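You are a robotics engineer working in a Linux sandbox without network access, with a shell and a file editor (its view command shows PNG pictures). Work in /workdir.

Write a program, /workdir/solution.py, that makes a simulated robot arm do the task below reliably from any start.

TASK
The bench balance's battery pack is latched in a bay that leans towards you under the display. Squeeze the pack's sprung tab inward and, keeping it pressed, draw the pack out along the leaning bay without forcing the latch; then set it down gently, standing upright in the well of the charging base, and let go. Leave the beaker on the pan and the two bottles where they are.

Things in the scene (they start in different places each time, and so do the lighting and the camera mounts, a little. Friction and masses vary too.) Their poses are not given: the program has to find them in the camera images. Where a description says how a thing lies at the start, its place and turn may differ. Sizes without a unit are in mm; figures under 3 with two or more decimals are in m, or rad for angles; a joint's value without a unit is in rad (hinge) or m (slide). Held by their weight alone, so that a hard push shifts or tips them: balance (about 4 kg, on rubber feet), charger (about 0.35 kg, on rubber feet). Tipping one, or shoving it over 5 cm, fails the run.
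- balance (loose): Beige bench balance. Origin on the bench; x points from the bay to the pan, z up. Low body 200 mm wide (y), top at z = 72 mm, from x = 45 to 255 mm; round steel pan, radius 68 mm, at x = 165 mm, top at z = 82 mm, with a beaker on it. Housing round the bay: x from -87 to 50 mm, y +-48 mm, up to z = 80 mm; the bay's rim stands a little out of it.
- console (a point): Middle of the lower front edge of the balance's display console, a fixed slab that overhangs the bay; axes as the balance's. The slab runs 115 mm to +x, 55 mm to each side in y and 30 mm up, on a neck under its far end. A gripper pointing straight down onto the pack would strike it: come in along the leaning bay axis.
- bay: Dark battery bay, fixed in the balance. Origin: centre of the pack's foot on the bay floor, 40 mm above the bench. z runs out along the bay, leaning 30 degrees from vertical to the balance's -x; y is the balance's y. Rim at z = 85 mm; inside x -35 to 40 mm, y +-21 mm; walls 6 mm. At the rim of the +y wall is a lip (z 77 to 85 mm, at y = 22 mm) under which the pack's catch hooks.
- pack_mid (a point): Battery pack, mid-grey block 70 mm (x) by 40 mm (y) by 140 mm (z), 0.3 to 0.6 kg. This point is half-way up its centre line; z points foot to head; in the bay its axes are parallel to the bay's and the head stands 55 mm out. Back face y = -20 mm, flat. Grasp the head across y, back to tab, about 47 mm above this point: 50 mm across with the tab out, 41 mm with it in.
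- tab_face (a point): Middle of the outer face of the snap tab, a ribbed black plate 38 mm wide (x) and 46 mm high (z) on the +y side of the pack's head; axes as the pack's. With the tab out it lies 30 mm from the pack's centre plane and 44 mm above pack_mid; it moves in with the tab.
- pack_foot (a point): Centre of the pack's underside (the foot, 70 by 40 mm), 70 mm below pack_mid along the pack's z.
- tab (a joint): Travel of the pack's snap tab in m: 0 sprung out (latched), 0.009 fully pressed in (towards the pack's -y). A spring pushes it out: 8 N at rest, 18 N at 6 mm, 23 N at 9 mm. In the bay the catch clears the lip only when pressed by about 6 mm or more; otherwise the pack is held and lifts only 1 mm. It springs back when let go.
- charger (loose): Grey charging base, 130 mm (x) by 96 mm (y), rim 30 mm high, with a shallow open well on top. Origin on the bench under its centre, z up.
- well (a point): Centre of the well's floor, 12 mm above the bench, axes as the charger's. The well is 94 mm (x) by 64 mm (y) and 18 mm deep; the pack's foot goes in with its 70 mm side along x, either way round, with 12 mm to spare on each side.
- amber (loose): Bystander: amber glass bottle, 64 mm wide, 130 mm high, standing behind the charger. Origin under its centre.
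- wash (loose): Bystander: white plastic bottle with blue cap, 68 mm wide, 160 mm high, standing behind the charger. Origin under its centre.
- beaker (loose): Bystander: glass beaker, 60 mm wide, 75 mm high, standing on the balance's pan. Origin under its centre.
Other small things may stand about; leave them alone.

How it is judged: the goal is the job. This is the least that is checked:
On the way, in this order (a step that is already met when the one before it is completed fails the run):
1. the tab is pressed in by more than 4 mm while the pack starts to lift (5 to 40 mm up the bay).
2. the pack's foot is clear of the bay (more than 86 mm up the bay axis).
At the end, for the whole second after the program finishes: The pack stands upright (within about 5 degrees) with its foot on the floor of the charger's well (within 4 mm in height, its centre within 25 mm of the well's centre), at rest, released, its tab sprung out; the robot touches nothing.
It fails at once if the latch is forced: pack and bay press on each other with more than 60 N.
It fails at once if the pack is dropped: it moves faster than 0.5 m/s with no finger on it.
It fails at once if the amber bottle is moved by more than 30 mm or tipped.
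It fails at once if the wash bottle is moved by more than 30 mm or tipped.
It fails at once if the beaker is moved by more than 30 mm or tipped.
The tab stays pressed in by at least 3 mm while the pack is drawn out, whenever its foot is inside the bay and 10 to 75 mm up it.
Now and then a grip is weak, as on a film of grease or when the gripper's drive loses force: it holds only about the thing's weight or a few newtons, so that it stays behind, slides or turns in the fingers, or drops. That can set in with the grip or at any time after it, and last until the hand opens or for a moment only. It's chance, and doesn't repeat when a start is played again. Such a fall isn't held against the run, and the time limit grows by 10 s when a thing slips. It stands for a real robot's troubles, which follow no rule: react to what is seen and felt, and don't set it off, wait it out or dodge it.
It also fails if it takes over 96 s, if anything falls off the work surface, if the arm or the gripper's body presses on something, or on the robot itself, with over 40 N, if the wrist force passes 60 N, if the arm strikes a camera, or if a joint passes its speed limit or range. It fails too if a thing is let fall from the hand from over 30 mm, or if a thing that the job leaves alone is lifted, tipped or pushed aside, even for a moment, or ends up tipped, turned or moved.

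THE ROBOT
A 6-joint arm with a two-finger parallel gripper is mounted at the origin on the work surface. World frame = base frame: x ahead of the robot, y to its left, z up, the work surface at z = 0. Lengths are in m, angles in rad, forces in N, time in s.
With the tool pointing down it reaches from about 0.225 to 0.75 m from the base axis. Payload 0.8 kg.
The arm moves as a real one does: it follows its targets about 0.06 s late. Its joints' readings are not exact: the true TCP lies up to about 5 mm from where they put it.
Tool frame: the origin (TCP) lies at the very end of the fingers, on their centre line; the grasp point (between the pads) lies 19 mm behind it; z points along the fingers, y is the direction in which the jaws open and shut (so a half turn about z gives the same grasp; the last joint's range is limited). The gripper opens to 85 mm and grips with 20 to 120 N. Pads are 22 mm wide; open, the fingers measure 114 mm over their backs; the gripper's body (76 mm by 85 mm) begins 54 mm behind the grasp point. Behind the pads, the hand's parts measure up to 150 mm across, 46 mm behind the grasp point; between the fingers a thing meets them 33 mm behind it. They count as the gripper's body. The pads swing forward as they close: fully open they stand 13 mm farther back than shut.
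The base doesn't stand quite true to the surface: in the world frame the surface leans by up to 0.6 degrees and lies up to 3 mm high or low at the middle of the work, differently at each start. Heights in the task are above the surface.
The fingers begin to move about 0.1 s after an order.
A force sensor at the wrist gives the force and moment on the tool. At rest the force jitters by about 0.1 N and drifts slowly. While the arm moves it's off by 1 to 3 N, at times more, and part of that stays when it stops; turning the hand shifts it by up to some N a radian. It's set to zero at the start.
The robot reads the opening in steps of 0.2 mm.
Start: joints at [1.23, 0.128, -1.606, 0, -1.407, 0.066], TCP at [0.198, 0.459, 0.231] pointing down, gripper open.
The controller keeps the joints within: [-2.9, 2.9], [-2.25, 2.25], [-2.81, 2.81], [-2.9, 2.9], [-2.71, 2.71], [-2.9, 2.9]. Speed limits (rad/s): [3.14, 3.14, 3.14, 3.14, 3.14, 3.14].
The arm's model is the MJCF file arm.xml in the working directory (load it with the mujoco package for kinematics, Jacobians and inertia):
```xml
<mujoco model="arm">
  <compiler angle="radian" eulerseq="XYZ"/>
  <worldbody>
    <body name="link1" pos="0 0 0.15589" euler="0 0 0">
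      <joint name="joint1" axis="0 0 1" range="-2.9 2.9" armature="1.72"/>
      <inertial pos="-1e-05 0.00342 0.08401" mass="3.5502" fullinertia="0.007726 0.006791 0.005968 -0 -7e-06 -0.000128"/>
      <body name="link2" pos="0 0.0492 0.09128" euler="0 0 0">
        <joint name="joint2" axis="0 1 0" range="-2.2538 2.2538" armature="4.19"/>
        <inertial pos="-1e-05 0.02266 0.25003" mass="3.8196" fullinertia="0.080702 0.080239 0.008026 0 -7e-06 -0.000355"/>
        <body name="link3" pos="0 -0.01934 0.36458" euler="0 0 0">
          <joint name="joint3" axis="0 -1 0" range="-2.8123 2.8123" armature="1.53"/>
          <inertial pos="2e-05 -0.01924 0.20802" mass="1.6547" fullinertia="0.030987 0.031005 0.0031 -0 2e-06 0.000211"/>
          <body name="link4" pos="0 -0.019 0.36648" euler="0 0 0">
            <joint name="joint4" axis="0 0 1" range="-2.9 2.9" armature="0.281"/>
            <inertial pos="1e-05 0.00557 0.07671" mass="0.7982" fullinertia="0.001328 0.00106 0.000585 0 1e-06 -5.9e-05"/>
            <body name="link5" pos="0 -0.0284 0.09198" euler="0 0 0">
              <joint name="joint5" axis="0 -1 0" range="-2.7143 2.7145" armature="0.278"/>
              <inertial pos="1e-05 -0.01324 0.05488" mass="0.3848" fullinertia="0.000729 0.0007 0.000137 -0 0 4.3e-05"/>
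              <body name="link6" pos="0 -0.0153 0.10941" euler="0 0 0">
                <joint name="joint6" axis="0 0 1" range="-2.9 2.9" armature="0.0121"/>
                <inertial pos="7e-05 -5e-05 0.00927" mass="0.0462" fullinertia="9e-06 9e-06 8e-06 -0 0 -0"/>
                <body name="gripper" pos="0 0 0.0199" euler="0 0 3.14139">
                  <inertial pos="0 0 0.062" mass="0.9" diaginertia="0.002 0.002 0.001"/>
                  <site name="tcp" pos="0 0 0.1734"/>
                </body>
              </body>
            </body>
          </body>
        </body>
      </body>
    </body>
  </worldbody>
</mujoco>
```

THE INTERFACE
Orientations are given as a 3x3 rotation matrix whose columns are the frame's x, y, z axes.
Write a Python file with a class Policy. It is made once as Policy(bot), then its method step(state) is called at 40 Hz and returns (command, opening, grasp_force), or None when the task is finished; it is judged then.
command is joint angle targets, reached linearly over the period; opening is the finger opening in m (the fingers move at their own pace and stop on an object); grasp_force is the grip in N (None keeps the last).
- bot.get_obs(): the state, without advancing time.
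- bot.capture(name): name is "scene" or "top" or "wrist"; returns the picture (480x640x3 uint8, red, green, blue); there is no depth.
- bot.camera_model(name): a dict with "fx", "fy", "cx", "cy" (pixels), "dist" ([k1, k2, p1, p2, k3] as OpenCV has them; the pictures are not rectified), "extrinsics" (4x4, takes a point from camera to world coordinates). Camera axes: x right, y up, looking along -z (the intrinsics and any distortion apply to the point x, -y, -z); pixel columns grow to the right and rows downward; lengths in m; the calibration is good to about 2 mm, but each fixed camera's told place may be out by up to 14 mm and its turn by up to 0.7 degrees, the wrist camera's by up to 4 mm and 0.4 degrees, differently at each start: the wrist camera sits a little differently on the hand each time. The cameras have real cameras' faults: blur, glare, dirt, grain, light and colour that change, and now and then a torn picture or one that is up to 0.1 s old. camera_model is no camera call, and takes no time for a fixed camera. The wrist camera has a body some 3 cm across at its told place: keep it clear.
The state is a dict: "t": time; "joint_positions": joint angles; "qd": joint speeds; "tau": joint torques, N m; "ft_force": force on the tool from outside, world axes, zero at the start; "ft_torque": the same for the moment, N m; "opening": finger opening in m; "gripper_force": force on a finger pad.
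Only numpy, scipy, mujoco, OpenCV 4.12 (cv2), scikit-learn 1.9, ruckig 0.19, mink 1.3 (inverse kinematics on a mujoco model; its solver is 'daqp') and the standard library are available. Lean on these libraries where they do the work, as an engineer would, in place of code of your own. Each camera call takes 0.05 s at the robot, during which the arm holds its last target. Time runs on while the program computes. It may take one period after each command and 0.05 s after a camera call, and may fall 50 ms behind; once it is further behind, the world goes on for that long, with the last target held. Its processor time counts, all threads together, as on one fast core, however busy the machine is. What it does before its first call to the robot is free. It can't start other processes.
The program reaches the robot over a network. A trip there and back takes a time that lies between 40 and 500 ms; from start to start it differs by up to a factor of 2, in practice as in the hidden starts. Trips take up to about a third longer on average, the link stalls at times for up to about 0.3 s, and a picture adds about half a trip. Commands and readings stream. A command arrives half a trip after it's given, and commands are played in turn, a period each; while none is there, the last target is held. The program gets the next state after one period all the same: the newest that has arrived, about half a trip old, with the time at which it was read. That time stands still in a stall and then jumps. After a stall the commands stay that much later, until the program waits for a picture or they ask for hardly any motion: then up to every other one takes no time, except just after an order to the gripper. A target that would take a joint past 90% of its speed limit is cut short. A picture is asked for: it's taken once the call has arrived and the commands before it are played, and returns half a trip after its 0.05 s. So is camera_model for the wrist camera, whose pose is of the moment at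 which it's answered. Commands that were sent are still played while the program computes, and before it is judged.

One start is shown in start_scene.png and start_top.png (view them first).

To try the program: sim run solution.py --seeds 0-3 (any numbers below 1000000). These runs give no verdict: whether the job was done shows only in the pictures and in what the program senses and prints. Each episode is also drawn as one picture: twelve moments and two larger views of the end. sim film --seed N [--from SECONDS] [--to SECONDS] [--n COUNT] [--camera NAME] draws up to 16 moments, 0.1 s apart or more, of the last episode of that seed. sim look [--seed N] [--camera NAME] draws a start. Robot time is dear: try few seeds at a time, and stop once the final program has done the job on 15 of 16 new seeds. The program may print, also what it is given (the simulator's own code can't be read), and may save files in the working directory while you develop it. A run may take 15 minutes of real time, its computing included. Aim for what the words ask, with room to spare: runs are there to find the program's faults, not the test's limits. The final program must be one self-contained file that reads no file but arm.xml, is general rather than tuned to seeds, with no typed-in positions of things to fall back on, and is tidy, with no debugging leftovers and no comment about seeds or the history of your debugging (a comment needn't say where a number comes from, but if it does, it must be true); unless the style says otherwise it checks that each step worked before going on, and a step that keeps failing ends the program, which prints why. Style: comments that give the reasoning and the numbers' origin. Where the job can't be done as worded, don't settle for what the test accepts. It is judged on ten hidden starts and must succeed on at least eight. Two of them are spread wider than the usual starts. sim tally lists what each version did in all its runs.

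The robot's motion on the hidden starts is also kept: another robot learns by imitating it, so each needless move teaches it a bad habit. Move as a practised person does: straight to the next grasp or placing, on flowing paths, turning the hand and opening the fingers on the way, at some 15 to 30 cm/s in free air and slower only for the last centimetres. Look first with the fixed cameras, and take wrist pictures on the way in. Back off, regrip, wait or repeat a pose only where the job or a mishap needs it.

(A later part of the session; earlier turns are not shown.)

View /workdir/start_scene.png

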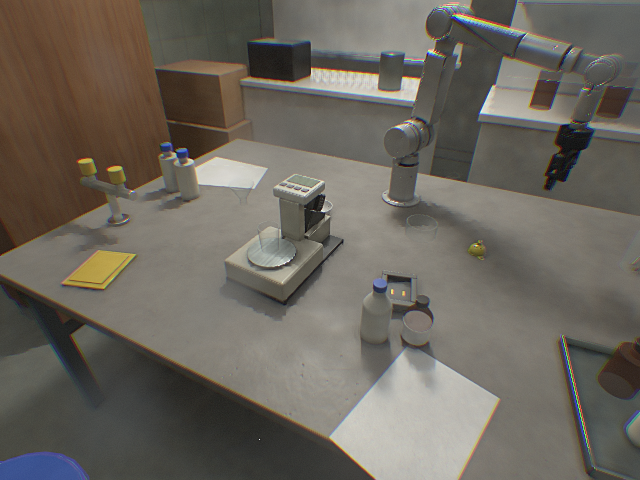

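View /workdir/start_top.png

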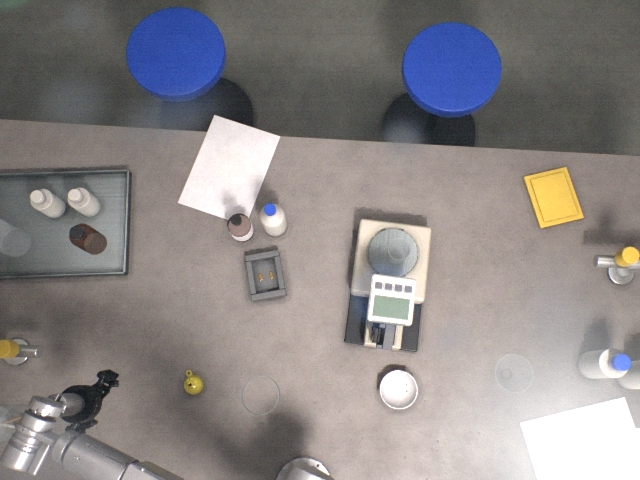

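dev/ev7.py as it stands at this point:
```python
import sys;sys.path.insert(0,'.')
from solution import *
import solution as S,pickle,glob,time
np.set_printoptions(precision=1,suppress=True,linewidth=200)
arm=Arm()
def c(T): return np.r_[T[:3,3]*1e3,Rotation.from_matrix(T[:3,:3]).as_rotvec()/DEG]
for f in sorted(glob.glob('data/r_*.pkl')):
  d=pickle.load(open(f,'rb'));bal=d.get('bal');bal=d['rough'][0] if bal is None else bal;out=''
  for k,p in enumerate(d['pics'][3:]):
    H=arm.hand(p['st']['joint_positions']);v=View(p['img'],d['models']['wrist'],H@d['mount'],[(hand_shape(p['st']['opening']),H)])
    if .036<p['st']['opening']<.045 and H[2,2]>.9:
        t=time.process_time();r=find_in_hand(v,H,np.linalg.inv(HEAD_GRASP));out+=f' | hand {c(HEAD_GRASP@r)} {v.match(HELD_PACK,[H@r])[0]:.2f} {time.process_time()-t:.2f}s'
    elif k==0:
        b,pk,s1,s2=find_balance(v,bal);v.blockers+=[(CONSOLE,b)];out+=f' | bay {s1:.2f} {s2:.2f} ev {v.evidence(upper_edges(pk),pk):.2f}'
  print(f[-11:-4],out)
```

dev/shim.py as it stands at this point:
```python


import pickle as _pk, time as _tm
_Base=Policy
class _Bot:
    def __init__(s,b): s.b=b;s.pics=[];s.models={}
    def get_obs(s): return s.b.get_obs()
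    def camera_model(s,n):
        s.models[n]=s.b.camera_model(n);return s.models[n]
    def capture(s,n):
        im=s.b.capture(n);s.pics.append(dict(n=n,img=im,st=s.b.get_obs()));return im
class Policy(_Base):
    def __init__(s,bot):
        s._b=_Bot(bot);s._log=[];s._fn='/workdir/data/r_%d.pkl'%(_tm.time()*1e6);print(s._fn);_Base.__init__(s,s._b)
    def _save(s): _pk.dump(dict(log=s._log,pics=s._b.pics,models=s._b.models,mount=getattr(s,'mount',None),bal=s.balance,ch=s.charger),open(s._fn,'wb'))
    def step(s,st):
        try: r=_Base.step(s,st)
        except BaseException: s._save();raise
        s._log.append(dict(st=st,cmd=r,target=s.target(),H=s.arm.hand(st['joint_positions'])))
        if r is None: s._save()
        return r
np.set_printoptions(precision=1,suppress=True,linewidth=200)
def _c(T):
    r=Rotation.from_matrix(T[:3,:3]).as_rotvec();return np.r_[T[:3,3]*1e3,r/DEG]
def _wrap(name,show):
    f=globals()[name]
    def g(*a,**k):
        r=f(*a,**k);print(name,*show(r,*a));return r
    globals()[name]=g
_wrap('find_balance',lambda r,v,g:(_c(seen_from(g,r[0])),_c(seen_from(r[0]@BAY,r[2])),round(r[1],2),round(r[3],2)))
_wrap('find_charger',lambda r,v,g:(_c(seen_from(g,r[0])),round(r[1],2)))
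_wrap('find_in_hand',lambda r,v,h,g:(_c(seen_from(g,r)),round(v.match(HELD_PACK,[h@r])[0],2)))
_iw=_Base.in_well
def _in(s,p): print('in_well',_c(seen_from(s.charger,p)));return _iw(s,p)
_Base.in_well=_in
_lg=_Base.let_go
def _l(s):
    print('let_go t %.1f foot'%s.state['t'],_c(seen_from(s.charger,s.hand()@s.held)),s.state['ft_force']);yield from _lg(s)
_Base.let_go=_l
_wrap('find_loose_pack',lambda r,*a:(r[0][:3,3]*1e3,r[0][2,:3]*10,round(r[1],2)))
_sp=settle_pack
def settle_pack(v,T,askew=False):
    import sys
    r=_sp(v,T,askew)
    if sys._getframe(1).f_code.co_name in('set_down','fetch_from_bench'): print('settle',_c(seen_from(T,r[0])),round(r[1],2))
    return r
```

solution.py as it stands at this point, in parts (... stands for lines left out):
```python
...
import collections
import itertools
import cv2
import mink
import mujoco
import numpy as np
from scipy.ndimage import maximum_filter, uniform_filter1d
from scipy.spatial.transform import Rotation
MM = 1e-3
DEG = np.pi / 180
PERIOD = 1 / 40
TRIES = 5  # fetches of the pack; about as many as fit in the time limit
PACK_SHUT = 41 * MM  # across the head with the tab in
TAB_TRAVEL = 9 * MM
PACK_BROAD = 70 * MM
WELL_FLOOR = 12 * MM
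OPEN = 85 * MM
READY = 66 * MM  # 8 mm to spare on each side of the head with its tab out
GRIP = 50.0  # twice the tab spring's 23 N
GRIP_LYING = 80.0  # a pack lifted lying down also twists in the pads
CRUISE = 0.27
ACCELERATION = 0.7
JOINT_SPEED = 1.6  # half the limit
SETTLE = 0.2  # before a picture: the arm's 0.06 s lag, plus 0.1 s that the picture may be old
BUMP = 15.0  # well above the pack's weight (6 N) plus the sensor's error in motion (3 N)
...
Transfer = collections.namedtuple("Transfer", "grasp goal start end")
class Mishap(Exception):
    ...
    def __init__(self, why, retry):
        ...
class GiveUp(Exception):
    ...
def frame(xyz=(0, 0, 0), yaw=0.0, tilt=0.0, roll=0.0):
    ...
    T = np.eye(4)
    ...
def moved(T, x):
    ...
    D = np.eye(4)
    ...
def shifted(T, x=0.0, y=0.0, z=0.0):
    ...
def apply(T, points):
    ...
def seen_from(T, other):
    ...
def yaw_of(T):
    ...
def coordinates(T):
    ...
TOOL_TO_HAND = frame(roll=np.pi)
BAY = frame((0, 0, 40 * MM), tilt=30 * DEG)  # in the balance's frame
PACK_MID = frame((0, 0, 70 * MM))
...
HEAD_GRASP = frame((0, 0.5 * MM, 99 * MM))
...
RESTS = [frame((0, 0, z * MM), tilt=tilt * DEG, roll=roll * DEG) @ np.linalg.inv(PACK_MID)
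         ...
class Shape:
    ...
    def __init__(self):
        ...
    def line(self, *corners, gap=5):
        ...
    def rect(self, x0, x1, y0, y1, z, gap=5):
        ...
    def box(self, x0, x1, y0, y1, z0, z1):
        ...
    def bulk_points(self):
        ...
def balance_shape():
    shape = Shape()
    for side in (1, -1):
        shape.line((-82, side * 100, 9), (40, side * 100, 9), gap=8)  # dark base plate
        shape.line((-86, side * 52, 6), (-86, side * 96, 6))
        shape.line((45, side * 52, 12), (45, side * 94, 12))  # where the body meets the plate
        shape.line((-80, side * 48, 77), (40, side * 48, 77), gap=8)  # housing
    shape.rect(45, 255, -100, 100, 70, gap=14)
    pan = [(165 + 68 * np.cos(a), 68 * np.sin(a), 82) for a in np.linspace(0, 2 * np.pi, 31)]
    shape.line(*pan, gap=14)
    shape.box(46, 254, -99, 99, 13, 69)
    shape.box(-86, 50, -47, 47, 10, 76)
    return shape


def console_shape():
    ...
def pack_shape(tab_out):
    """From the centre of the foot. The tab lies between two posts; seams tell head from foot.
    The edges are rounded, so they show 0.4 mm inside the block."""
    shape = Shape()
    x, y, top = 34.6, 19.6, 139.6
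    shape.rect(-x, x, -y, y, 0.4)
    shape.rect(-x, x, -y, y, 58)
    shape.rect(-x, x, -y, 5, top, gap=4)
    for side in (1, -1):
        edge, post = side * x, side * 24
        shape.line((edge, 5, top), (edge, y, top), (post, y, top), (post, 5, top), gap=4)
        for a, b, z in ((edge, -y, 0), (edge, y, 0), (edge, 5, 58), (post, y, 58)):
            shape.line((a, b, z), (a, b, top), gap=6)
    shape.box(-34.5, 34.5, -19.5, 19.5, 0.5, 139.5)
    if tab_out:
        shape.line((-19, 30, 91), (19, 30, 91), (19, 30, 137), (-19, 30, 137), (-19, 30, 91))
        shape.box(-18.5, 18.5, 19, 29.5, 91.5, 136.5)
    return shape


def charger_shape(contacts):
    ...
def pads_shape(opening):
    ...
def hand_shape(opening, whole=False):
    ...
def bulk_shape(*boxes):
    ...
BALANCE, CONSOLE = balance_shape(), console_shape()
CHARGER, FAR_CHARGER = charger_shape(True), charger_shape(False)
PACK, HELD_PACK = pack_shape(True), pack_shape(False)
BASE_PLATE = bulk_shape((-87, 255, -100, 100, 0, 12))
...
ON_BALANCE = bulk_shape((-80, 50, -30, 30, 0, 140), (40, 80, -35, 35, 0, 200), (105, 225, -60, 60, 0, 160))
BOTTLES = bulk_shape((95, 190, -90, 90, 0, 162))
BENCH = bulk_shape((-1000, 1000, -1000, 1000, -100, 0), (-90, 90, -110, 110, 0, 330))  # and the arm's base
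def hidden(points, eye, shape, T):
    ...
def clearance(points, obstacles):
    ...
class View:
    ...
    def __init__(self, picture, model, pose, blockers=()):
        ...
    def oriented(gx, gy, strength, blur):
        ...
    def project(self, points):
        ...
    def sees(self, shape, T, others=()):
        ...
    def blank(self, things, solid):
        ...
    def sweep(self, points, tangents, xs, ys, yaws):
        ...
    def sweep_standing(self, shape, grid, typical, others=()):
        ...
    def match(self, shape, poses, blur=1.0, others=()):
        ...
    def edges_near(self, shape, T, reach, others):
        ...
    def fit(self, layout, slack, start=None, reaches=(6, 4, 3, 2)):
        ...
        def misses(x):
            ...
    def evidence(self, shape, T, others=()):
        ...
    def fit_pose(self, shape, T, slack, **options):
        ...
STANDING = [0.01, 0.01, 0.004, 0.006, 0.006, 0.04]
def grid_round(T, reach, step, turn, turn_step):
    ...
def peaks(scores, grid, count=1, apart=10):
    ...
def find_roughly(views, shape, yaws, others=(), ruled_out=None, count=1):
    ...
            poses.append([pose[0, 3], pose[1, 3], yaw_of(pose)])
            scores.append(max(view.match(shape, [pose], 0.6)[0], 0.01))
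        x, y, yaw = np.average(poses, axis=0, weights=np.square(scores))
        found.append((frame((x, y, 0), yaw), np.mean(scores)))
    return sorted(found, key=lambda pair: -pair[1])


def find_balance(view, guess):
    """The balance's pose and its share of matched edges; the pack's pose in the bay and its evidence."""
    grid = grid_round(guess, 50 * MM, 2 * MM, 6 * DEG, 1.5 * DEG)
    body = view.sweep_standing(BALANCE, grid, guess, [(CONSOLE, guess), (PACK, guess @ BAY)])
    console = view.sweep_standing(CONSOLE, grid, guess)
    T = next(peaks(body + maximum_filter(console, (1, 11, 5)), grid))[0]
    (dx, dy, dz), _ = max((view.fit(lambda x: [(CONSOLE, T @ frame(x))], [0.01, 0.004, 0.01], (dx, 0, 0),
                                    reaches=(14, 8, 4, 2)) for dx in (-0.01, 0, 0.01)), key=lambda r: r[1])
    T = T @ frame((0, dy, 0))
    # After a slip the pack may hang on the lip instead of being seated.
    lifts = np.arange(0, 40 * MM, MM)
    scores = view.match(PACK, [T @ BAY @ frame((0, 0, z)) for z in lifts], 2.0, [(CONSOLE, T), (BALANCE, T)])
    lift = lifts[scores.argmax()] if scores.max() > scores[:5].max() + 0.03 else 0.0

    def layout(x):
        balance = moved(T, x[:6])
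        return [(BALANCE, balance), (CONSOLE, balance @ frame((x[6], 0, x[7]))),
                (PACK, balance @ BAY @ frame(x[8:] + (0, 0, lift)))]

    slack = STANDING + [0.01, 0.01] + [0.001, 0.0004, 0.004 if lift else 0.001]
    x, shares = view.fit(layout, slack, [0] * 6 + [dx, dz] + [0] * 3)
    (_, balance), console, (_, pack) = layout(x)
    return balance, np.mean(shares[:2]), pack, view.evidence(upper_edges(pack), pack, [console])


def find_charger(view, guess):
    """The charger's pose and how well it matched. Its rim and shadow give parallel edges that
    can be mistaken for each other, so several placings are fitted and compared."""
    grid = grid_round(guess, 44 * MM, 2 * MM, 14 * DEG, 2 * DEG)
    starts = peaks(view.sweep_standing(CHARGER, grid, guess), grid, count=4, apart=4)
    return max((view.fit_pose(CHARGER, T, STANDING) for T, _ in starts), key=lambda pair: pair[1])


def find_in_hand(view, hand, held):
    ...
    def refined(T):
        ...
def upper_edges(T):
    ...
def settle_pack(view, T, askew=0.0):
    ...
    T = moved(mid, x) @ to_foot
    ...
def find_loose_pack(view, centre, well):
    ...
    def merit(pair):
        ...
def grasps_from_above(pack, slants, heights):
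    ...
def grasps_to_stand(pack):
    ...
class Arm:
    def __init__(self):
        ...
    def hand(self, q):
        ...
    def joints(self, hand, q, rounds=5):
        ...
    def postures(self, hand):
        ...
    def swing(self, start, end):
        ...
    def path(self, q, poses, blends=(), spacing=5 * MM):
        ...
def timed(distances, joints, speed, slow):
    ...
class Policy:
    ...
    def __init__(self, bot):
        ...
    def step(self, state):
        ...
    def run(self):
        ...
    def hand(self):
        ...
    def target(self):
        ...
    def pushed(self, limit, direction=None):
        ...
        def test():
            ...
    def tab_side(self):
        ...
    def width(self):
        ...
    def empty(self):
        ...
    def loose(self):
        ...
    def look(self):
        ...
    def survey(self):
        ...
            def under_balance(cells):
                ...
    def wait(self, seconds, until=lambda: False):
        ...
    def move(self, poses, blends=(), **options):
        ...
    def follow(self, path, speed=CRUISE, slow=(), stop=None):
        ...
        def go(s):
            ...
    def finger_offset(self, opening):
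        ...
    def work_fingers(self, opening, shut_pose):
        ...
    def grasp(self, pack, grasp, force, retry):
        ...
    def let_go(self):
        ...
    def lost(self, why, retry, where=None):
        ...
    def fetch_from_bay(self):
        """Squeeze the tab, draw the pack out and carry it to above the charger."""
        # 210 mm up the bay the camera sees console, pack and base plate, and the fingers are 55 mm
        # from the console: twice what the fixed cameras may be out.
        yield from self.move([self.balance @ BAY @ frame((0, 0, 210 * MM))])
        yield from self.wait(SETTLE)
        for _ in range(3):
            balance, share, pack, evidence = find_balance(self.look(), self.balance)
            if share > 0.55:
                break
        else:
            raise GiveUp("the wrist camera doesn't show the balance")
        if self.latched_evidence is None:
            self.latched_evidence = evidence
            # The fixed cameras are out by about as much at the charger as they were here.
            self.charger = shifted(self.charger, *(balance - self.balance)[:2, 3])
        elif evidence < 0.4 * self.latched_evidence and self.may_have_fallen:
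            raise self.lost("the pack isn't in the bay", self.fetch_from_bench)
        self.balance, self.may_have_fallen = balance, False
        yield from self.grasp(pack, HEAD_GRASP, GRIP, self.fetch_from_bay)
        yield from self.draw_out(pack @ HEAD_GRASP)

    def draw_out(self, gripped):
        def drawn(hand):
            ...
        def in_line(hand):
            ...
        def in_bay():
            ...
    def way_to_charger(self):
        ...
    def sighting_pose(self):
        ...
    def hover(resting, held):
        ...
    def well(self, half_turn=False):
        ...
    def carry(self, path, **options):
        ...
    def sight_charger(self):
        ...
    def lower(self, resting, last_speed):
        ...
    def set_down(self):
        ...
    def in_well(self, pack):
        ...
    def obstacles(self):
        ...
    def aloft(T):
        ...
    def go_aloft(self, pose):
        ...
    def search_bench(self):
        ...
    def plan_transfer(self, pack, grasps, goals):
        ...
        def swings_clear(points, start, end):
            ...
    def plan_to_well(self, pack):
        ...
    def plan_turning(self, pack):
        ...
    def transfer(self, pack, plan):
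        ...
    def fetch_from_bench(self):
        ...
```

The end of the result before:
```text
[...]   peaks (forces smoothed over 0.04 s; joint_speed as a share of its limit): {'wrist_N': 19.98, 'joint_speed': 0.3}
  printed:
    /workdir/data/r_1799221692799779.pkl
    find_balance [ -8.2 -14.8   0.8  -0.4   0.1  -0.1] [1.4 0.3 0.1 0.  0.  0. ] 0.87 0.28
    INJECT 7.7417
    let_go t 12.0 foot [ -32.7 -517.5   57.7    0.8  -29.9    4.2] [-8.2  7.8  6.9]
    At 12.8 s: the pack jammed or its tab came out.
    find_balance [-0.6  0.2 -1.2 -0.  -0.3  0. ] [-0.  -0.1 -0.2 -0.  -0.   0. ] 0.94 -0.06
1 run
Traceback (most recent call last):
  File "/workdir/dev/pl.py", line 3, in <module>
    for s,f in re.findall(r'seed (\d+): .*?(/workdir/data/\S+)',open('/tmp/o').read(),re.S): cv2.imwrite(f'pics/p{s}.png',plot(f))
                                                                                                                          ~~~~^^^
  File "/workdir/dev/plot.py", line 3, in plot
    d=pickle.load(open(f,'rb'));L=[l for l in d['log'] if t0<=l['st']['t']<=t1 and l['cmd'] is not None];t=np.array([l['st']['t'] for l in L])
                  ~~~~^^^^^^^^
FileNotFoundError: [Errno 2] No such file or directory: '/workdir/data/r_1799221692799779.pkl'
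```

```bash
cd /workdir; cat > dev/ev10.py <<'E'
import sys;sys.path.insert(0,'.')
from solution import *
import pickle
np.set_printoptions(precision=1,suppress=True,linewidth=200)
arm=Arm();ims=[]
for a in sys.argv[1:]:
    f,k=a.split(':');d=pickle.load(open(f'data/r_{f}.pkl','rb'));p=d['pics'][int(k)];H=arm.hand(p['st']['joint_positions'])
    v=View(p['img'],d['models']['wrist'],H@d['mount'],[(hand_shape(p['st']['opening']),H)])
    b,s,pk,e=find_balance(v,d['bal']);print(b[:3,3]*1e3,seen_from(b@BAY,pk)[:3,3]*1e3,s,e)
    im=cv2.resize(cv2.cvtColor(((v.gray-2.5)*22).clip(0,255).astype(np.uint8),cv2.COLOR_GRAY2BGR),None,fx=2,fy=2,interpolation=cv2.INTER_CUBIC)
    L=[(BALANCE,b),(PACK,pk),(CONSOLE,b)]
    for (sh,T),c in zip(L,((0,0,255),(0,255,0))):
      for u in v.project(apply(T,sh.points[v.sees(sh,T,L)])): cv2.circle(im,tuple(np.rint(u*2+.5).astype(int)),1,c,-1)
    ims.append(cv2.resize(im[280:720,380:980],None,fx=1.5,fy=1.5))
cv2.imwrite('pics/a.png',np.vstack([np.hstack(ims[i:i+2]) for i in range(0,len(ims),2)]))
E
python dev/ev10.py 1799221208334100:3 1799221208334100:4 1799221621106218:3 1799221621106218:4 1799221498137939:3 1799221498137939:-1
```

View /workdir/pics/a.png

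```text
[ 549.  -201.2    0.9] [1.4 0.3 0.2] 0.8713160569105691 0.23501480564059882
[ 548.4 -201.2   -0.4] [ 0.1 -0.2 -0.2] 0.922204641350211 -0.1506134234602813
[541.6 313.5   0.8] [1.9 0.  0.1] 0.8564532520325203 0.3533519874878818
[540.9 313.6   1. ] [ 1.3 -0.2  0.4] 0.9341299019607843 0.31513731765077874
[660.2 203.5   2. ] [-1.1 -0.   4.2] 0.8830492424242424 0.7698092839559356
[659.5 202.8   1.6] [-1.1  0.1 -0.1] 0.8924209770114943 0.21197431014416002
```

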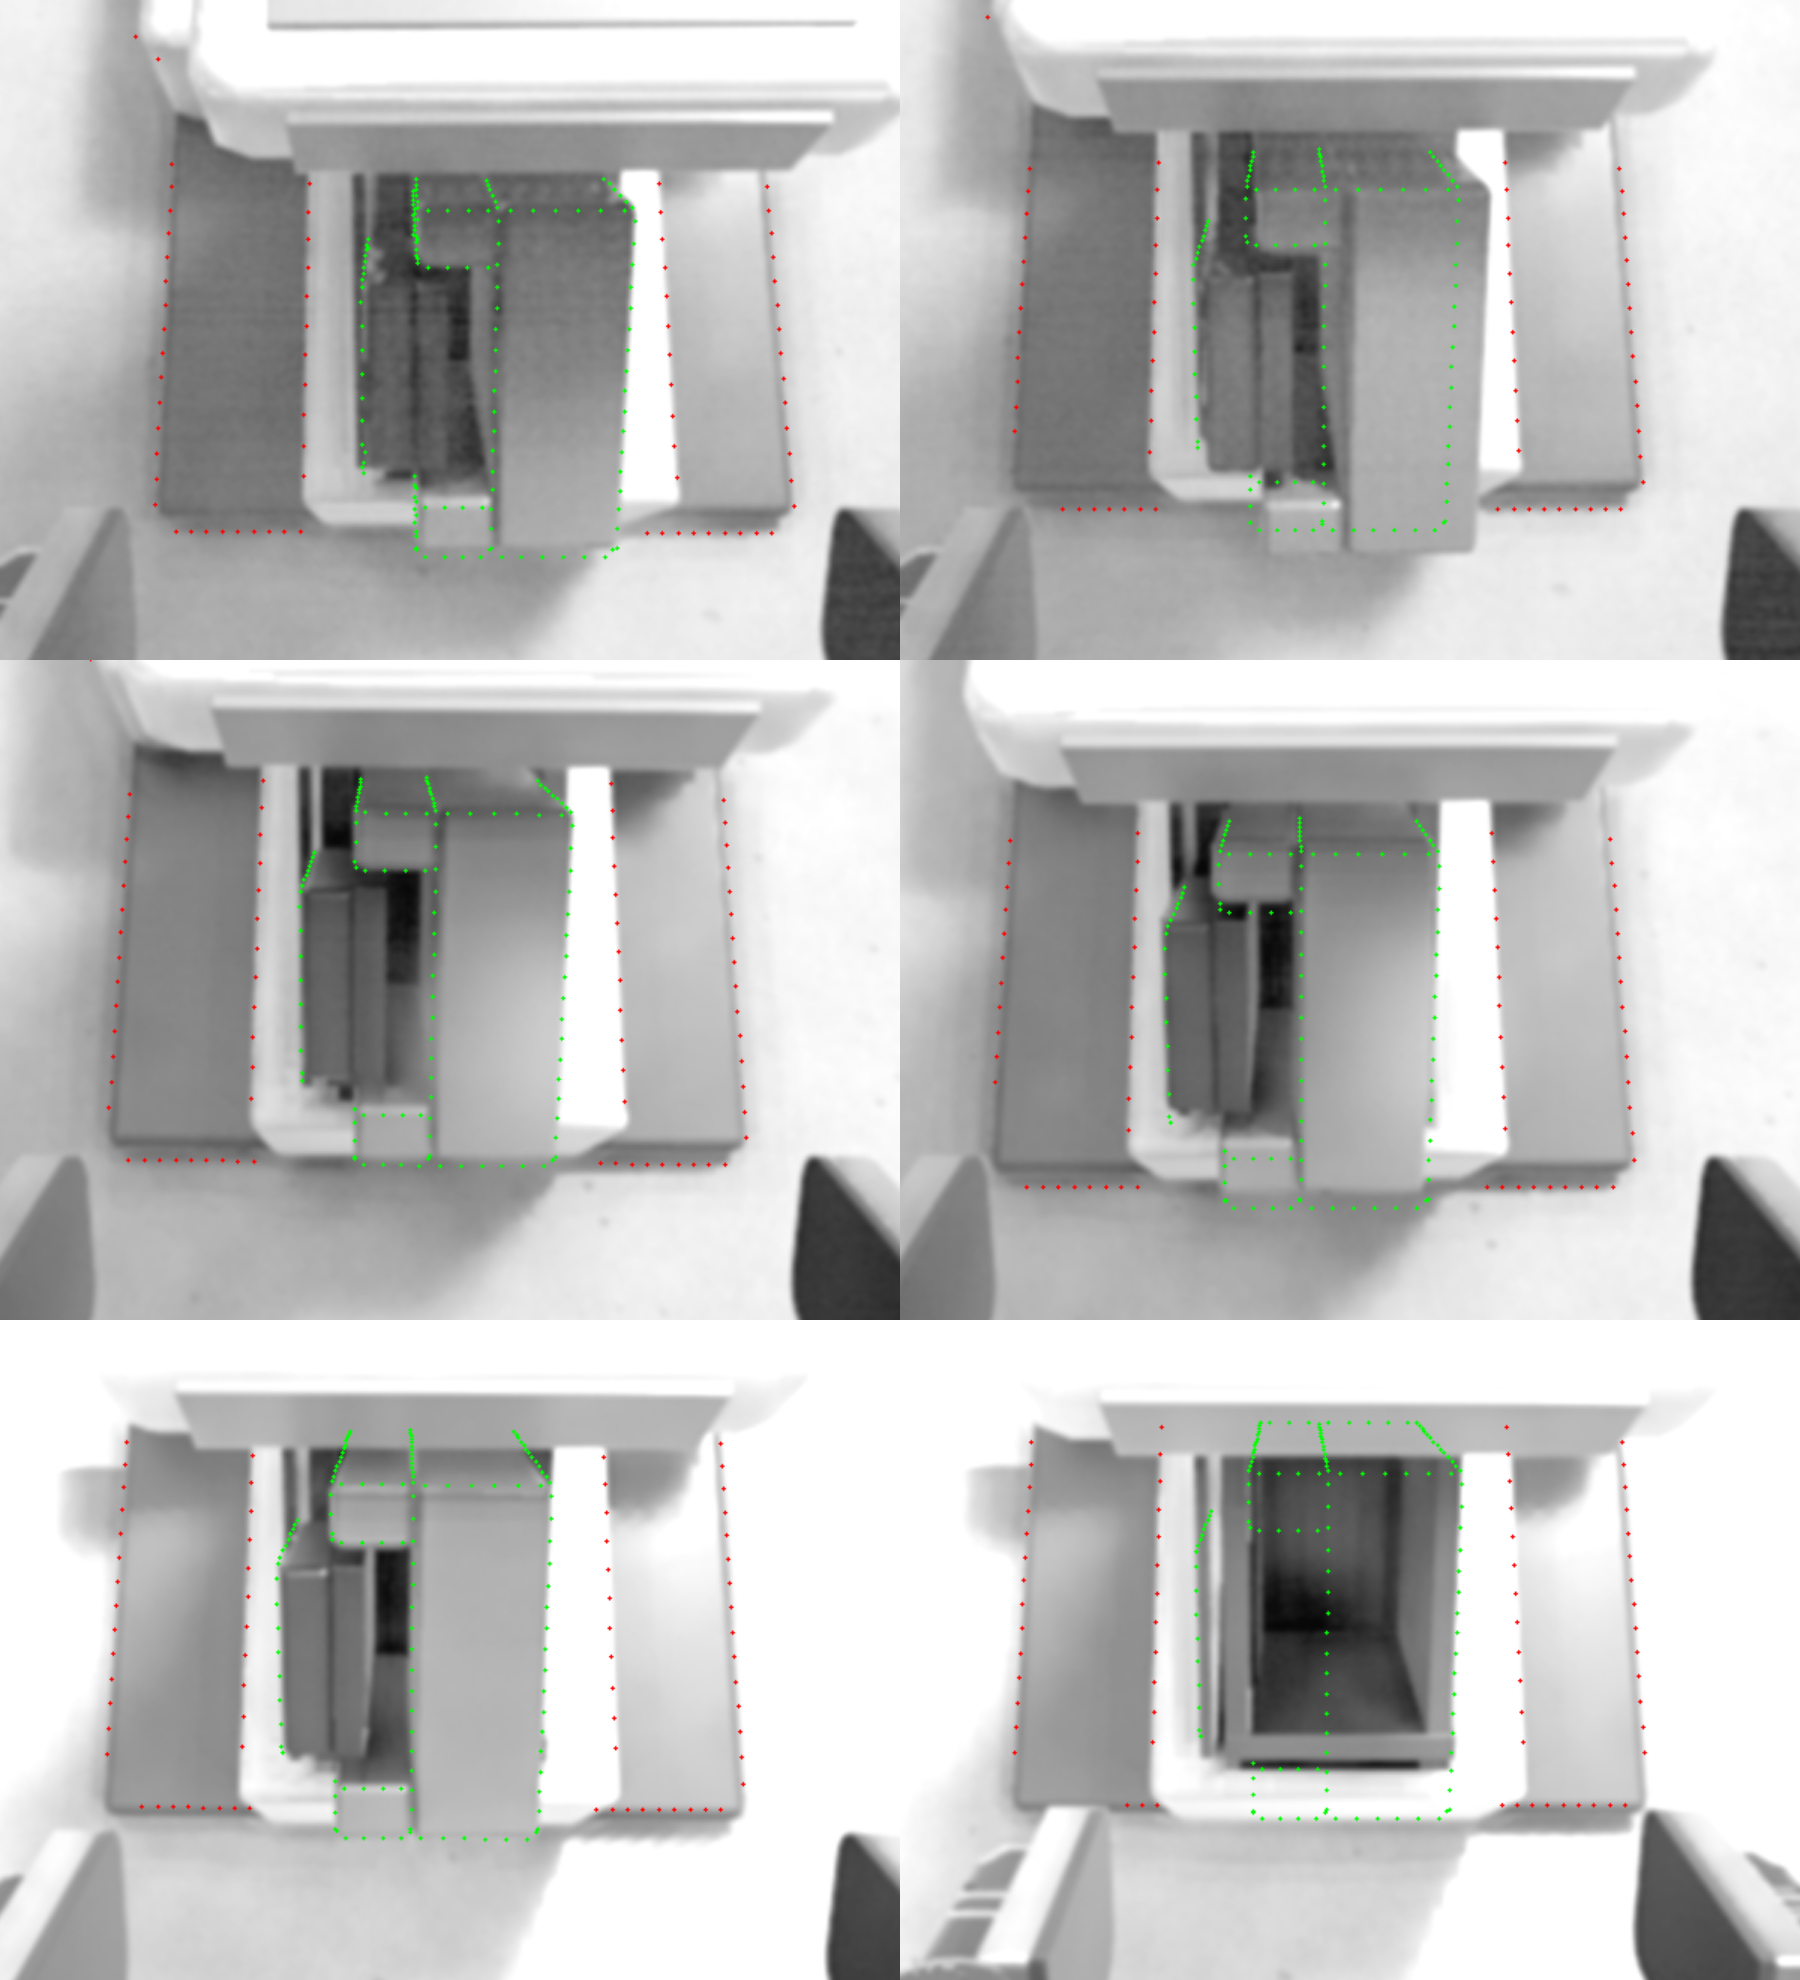

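```bash
cd /workdir; cp solution.py dev/sol_old.py; python - <<'E'
s=open('solution.py').read()
def rep(a,b):
    global s
    assert s.count(a)==1,a
    s=s.replace(a,b)
def cut(a,b,new):
    global s
    i=s.index(a);j=s.index(b) if b else len(s);s=s[:i]+new+s[j:]
cut("def find_balance","def find_charger",'''def find_balance(view, guess, latched):
    """The balance's pose and its share of matched edges; the pack's pose in the bay and its evidence."""
    grid = grid_round(guess, 50 * MM, 2 * MM, 6 * DEG, 1.5 * DEG)
    body = view.sweep_standing(BALANCE, grid, guess, [(CONSOLE, guess), (PACK, guess @ BAY)])
    console = view.sweep_standing(CONSOLE, grid, guess)
    T = next(peaks(body + maximum_filter(console, (1, 11, 5)), grid))[0]
    (dx, dy, dz), _ = max((view.fit(lambda x: [(CONSOLE, T @ frame(x))], [0.01, 0.004, 0.01], (dx, 0, 0),
                                    reaches=(14, 8, 4, 2)) for dx in (-0.01, 0, 0.01)), key=lambda r: r[1])
    T = T @ frame((0, dy, 0))

    def layout(x):
        """x: the balance's six coordinates, the console's x and z, and the pack's place in the bay."""
        balance = moved(T, x[:6])
        return [(BALANCE, balance), (CONSOLE, balance @ frame((x[6], 0, x[7]))),
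                (PACK, balance @ BAY @ frame(x[8:]))]

    def fitted(shift):
        x, shares = view.fit(layout, STANDING + [0.01, 0.01, 0.0005, 0.0004, 0.0005],
                             [shift, 0, 0, 0, 0, 0, dx - shift, dz, 0, 0, 0], reaches=(4, 3, 2))
        parts = layout(x)
        score = sum(view.match(*[shape, [pose]], others=parts)[0] for shape, pose in parts[::2 if latched else 3])
        return parts, np.mean(shares[:2]), score

    # The base plate's front edge is easily confused with its shadow, some 6 mm away: try either side.
    ((_, balance), console, (_, pack)), share, _ = max((fitted(shift * MM) for shift in (0, -4, 4, 8)),
                                                       key=lambda result: result[2])
    others = [console, (BALANCE, balance)]
    if latched:
        return balance, share, pack, view.evidence(upper_edges(pack), pack, others)
    # After a slip the pack may hang by its catch on the lip, its head leaning the other way. Only its
    # height and x matter, as the squeeze will straighten it.
    places = list(itertools.product(np.arange(-6, 7, 2) * MM, np.arange(-1, 6) * -MM, np.arange(-2, 42, 2) * MM))
    upper = upper_edges(np.eye(4))
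    poses = np.tile(np.eye(4), (len(places), 1, 1))
    poses[:, :3, 3] = places
    poses = balance @ BAY @ poses
    best = poses[view.match(upper, poses, 1.5, others).argmax()]
    best = view.fit_pose(upper, best, [0.002] * 3 + [1e-4, 1e-4, 0.01], reaches=(3, 2))[0]
    x, _, z = seen_from(balance @ BAY, best)[:3, 3]
    return balance, share, balance @ BAY @ frame((x, 0, z)), view.evidence(upper, best, others)


''')
rep("score = sum(view.match(*[shape, [pose]], others=parts)[0] for shape, pose in parts[::2 if latched else 3])","judged = [parts[0], parts[2]] if latched else parts[:1]\n        score = sum(view.match(shape, [pose], others=parts)[0] for shape, pose in judged)")
rep("find_balance(self.look(), self.balance)","find_balance(self.look(), self.balance, self.latched_evidence is None)")
rep('''        shape.line((-86, side * 52, 6), (-86, side * 96, 6))
''','''        shape.line((-86, side * 52, 6), (-86, side * 96, 6), gap=8)
''')
rep('''    shape.rect(45, 255, -100''','''    shape.line((-86.5, -42, 12), (-86.5, 42, 12), gap=4)  # foot of the housing
    shape.rect(45, 255, -100''')
rep('''(-19, 30, 137), (-19, 30, 91))
''','''(-19, 30, 137), (-19, 30, 91))
        for side in (1, -1):
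            shape.line((side * 19, 15, 137), (side * 19, 30, 137), gap=3)
''')
open('solution.py','w').write(s)
E
sed -i "s/_wrap('find_balance',lambda r,v,g:/_wrap('find_balance',lambda r,v,g,l:/" dev/shim.py
cat > dev/ev11.py <<'E'
import sys;sys.path.insert(0,'.');sys.path.insert(0,'dev')
from solution import *
import sol_old,pickle,glob,time
np.set_printoptions(precision=1,suppress=True,linewidth=200)
arm=Arm();rng=np.random.default_rng(0)
for f in sorted(glob.glob('data/r_*.pkl')):
  d=pickle.load(open(f,'rb'));bal=d.get('bal')
  if bal is None or len(d['pics'])<5: continue
  def mk(p,V=View): H=arm.hand(p['st']['joint_positions']);return V(p['img'],d['models']['wrist'],H@d['mount'],[(hand_shape(p['st']['opening']),H)]),H
  p=d['pics'][4];truth=None
  if .036<p['st']['opening']<.045:
    v,H=mk(p);held=find_in_hand(v,H,np.linalg.inv(HEAD_GRASP));k=[i for i,l in enumerate(d['log']) if l['st']['gripper_force']>28][0];truth=d['log'][k+2]['H']@held
    truth=truth@frame((0,0,.12))
  else: truth=bal@BAY@frame((0,0,.12))
  out=[]
  for n in range(3):
    g=bal@frame((*rng.uniform(-.02,.02,2),0),rng.uniform(-.03,.03));t=time.process_time();b,s,pk,e=find_balance(mk(d['pics'][3])[0],g,True);t=time.process_time()-t
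    out.append(seen_from(truth,pk@frame((0,0,.12)))[:3,3]*1e3)
  o=seen_from(truth,sol_old.find_balance(mk(d['pics'][3],sol_old.View)[0],g)[2]@frame((0,0,.12)))[:3,3]*1e3
  b,s2,pk,e2=find_balance(mk(d['pics'][3])[0],g,False)
  print(f[-11:-4],'T' if p['st']['opening']<.045 else '-',*out,'old',o,'unl',seen_from(truth,pk@frame((0,0,.12)))[:3,3]*1e3,'%.2f %.2f %.2f %.2fs'%(s,e,e2,t))
E
python dev/ev11.py; sed -i "s/find_balance(v,d\['bal'\])/find_balance(v,d['bal'],k=='3')/" dev/ev10.py;  python dev/ev10.py 1799221208334100:3 1799221208334100:4 1799221621106218:3 1799221208244574:4 1799221498137939:3 1799221498137939:-1
```

View /workdir/pics/a.png

```text
1766824 T [ 1.  -0.4  0.1] [ 1.  -0.4  0. ] [ 1.  -0.4  0.1] old [ 1.1 -0.4 -0.1] unl [ 1.  -1.   0.5] 0.94 0.88 0.89 0.12s
1846142 T [ 0.8 -0.8  0.5] [ 0.1 -0.9 -0.3] [ 0.7 -0.9  0.4] old [ 0.3 -0.9  0.1] unl [ 0.2 -0.8 -0.2] 0.87 0.34 0.42 0.10s
1873162 T [ 0.3 -0.2  1.1] [ 0.4 -0.2  1. ] [ 0.3 -0.2  1.1] old [ 0.3 -0.3  1.3] unl [-0.  -0.2 -1.1] 0.92 0.79 0.84 0.12s
1922281 T [ 0.5 -0.5  2.7] [ 0.6 -0.5  2.3] [ 0.5 -0.5  2.3] old [ 0.4 -0.6  4.2] unl [ 0.6 -0.8  3.9] 0.89 0.78 0.61 0.16s
7784305 - [-1.3 -0.2  0.3] [-1.3 -0.2  0.2] [-1.3 -0.3  0.3] old [-1.4 -0.3  0.5] unl [-1.4 -0.   0.2] 0.95 0.92 0.94 0.11s
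7855180 - [0.6 0.2 0. ] [-0.2  0.3  0.1] [-0.1  0.3  0. ] old [1.  0.2 1.5] unl [-0.7  0.  -1.8] 0.89 0.74 0.74 0.13s
7943670 - [ 1.1 -0.1 -0.1] [ 1.5 -0.1 -0.3] [ 1.4 -0.1 -0.3] old [ 1.7 -0.1 -0.4] unl [1.9 0.  0.3] 0.84 0.68 0.71 0.17s
5170333 - [-0.2  0.4 -0.9] [ 0.6  0.3 -1. ] [-0.   0.3 -0.9] old [1.2 0.2 0.6] unl [-0.6  0.  -2.8] 0.91 0.75 0.74 0.17s
5315054 - [-1.5 -0.2 -0.3] [-1.4 -0.2 -0.4] [-1.3 -0.2 -0.5] old [-1.6 -0.2 -0.1] unl [-1.5 -0.  -0.3] 0.96 0.84 0.92 0.11s
5317398 - [ 1.3 -0.1 -0.5] [ 1.2 -0.1 -0.5] [ 1.5 -0.  -0.4] old [ 1.6 -0.1 -0.6] unl [1.7 0.1 0. ] 0.85 0.66 0.68 0.16s
3399866 - [-1.6 -0.2 -0.1] [-1.6 -0.3 -0.3] [-1.6 -0.2 -0.2] old [-1.7 -0.2  0. ] unl [-1.6 -0.  -0.3] 0.95 0.91 0.89 0.17s
3606576 - [ 1.4 -0.1 -0.5] [ 1.5 -0.  -0.4] [ 1.4 -0.1 -0.4] old [ 1.6 -0.1 -0.6] unl [ 1.   0.  -2.5] 0.85 0.63 0.69 0.16s
8244574 - [-0.   1.3 -0.4] [-0.1  1.3 -0.3] [0.  1.2 0.1] old [-0.1  1.3 -0.6] unl [0.3 0.7 1.3] 0.96 0.90 0.67 0.16s
8334100 - [ 2.4  0.2 -1.9] [ 2.5  0.1 -1.8] [ 2.5  0.2 -1.7] old [1.4 0.3 0.2] unl [ 1.4  0.1 -4.7] 0.84 0.56 0.72 0.16s
6584191 - [ 0.6 -0.1  0.6] [ 0.5 -0.2  0.4] [ 0.6 -0.2  0.6] old [ 0.6 -0.1  0.5] unl [ 0.7 -0.1  1. ] 0.90 0.86 0.88 0.12s
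2122574 T [1.  0.9 0.7] [ 0.6 -0.4  0.1] [0.9 0.6 2. ] old [1.  0.7 2.7] unl [ 0.3  0.6 -1.5] 0.85 0.37 0.68 0.15s
2218507 T [ 0.4 -0.9 -1. ] [ 0.6 -0.8 -0.9] [ 0.6 -0.9 -0.8] old [ 0.5 -0.8 -0.9] unl [ 0.1 -1.3 -1.6] 0.86 0.89 0.88 0.15s
9171233 T [ 1.7 -0.4  1.9] [ 1.8 -0.4  1.8] [ 1.7 -0.4  1.8] old [ 2.1 -0.4  1.7] unl [ 2.  -0.4  2. ] 0.92 0.61 0.52 0.18s
9250683 T [-0.3 -0.5  0.8] [-0.3 -0.5  0.9] [-0.1 -0.5  0.8] old [-0.5 -0.5  1.5] unl [ 0.1 -0.4  1.5] 0.94 0.64 0.68 0.12s
6185115 T [ 0.  -0.6 -0.1] [ 0.2 -0.6 -0. ] [ 0.2 -0.6  0. ] old [ 0.3 -0.6  0.1] unl [ 0.4 -0.5  0.5] 0.89 0.81 0.90 0.12s
6242391 T [ 0.4 -0.2 -1.2] [ 0.4 -0.1 -1.2] [ 0.3 -0.2 -1.3] old [ 0.9 -0.1 -0.2] unl [ 0.1 -0.7 -1.8] 0.86 0.88 0.90 0.11s
8054260 - [ 1.2 -0.1 -1.3] [ 1.1 -0.1 -1.5] [ 1.3  0.  -1.2] old [ 1.3  0.9 -1.9] unl [ 0.  -0.1 -3.7] 0.88 0.70 0.76 0.14s
8104534 - [ 2.4  0.1 -1.7] [ 2.3  0.  -1.5] [ 2.4  0.  -1.6] old [1.6 0.2 0.2] unl [ 2.9 -0.1 -0.8] 0.86 0.64 0.57 0.16s
8137939 - [ 1.4 -0.1 -1.3] [ 1.4 -0.1 -1.4] [ 1.5 -0.1 -1.3] old [ 1.1 -0.   0.4] unl [ 1.5 -0.1 -1. ] 0.82 0.72 0.73 0.16s
8172802 - [ 2.1  0.2 -1.6] [ 2.1  0.2 -1.6] [ 1.9  0.1 -1.3] old [-1.2  0.2  0.3] unl [ 1.8  0.2 -2.4] 0.84 0.55 0.69 0.17s
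1106218 - [ 2.5  0.1 -2.8] [ 2.5  0.1 -2.8] [ 2.6  0.1 -2.7] old [ 2.7  0.1 -3. ] unl [ 3.1  0.1 -1.7] 0.87 0.73 0.73 0.18s
1141220 - [ 0.3 -0.3 -0. ] [ 0.3 -0.3 -0.1] [ 0.3 -0.3 -0. ] old [ 0.3 -0.3  0. ] unl [ 0.5 -0.2  0.4] 0.88 0.85 0.89 0.12s
9744319 T [ 2.  -0.3  2.4] [ 1.8 -0.3  2.4] [ 2.1 -0.2  2.6] old [ 1.1 -0.2  3.3] unl [ 1.3 -0.3  0.3] 0.94 0.55 0.84 0.16s
9744633 T [-0.3 -0.6  0.4] [-0.3 -0.6  0.4] [-0.4 -0.6  0.4] old [-0.5 -0.6  0.5] unl [-0.2 -0.5  0. ] 0.94 0.70 0.74 0.12s
[ 552.3 -200.4    0.7] [0.2 0.3 0. ] 0.8109177215189873 0.6207686843660006
[ 548.4 -201.1   -0.4] [ 2.1 -0.  12.7] 0.9210838607594937 0.6675301205727152
[545.2 312.2   0.6] [ 0.1 -0.   0.1] 0.8607723577235773 0.7118357283249299
[ 537.9 -125.8    1. ] [-0.4 -0.  18.4] 0.8790064102564102 0.6457614607114455
[657.  204.4   2.6] [-0.  -0.1  0.1] 0.8465073529411764 0.823594061682622
[660.2 202.4   1.5] [0.4 0.  2.2] 0.8938988095238096 0.025656114557269707
```

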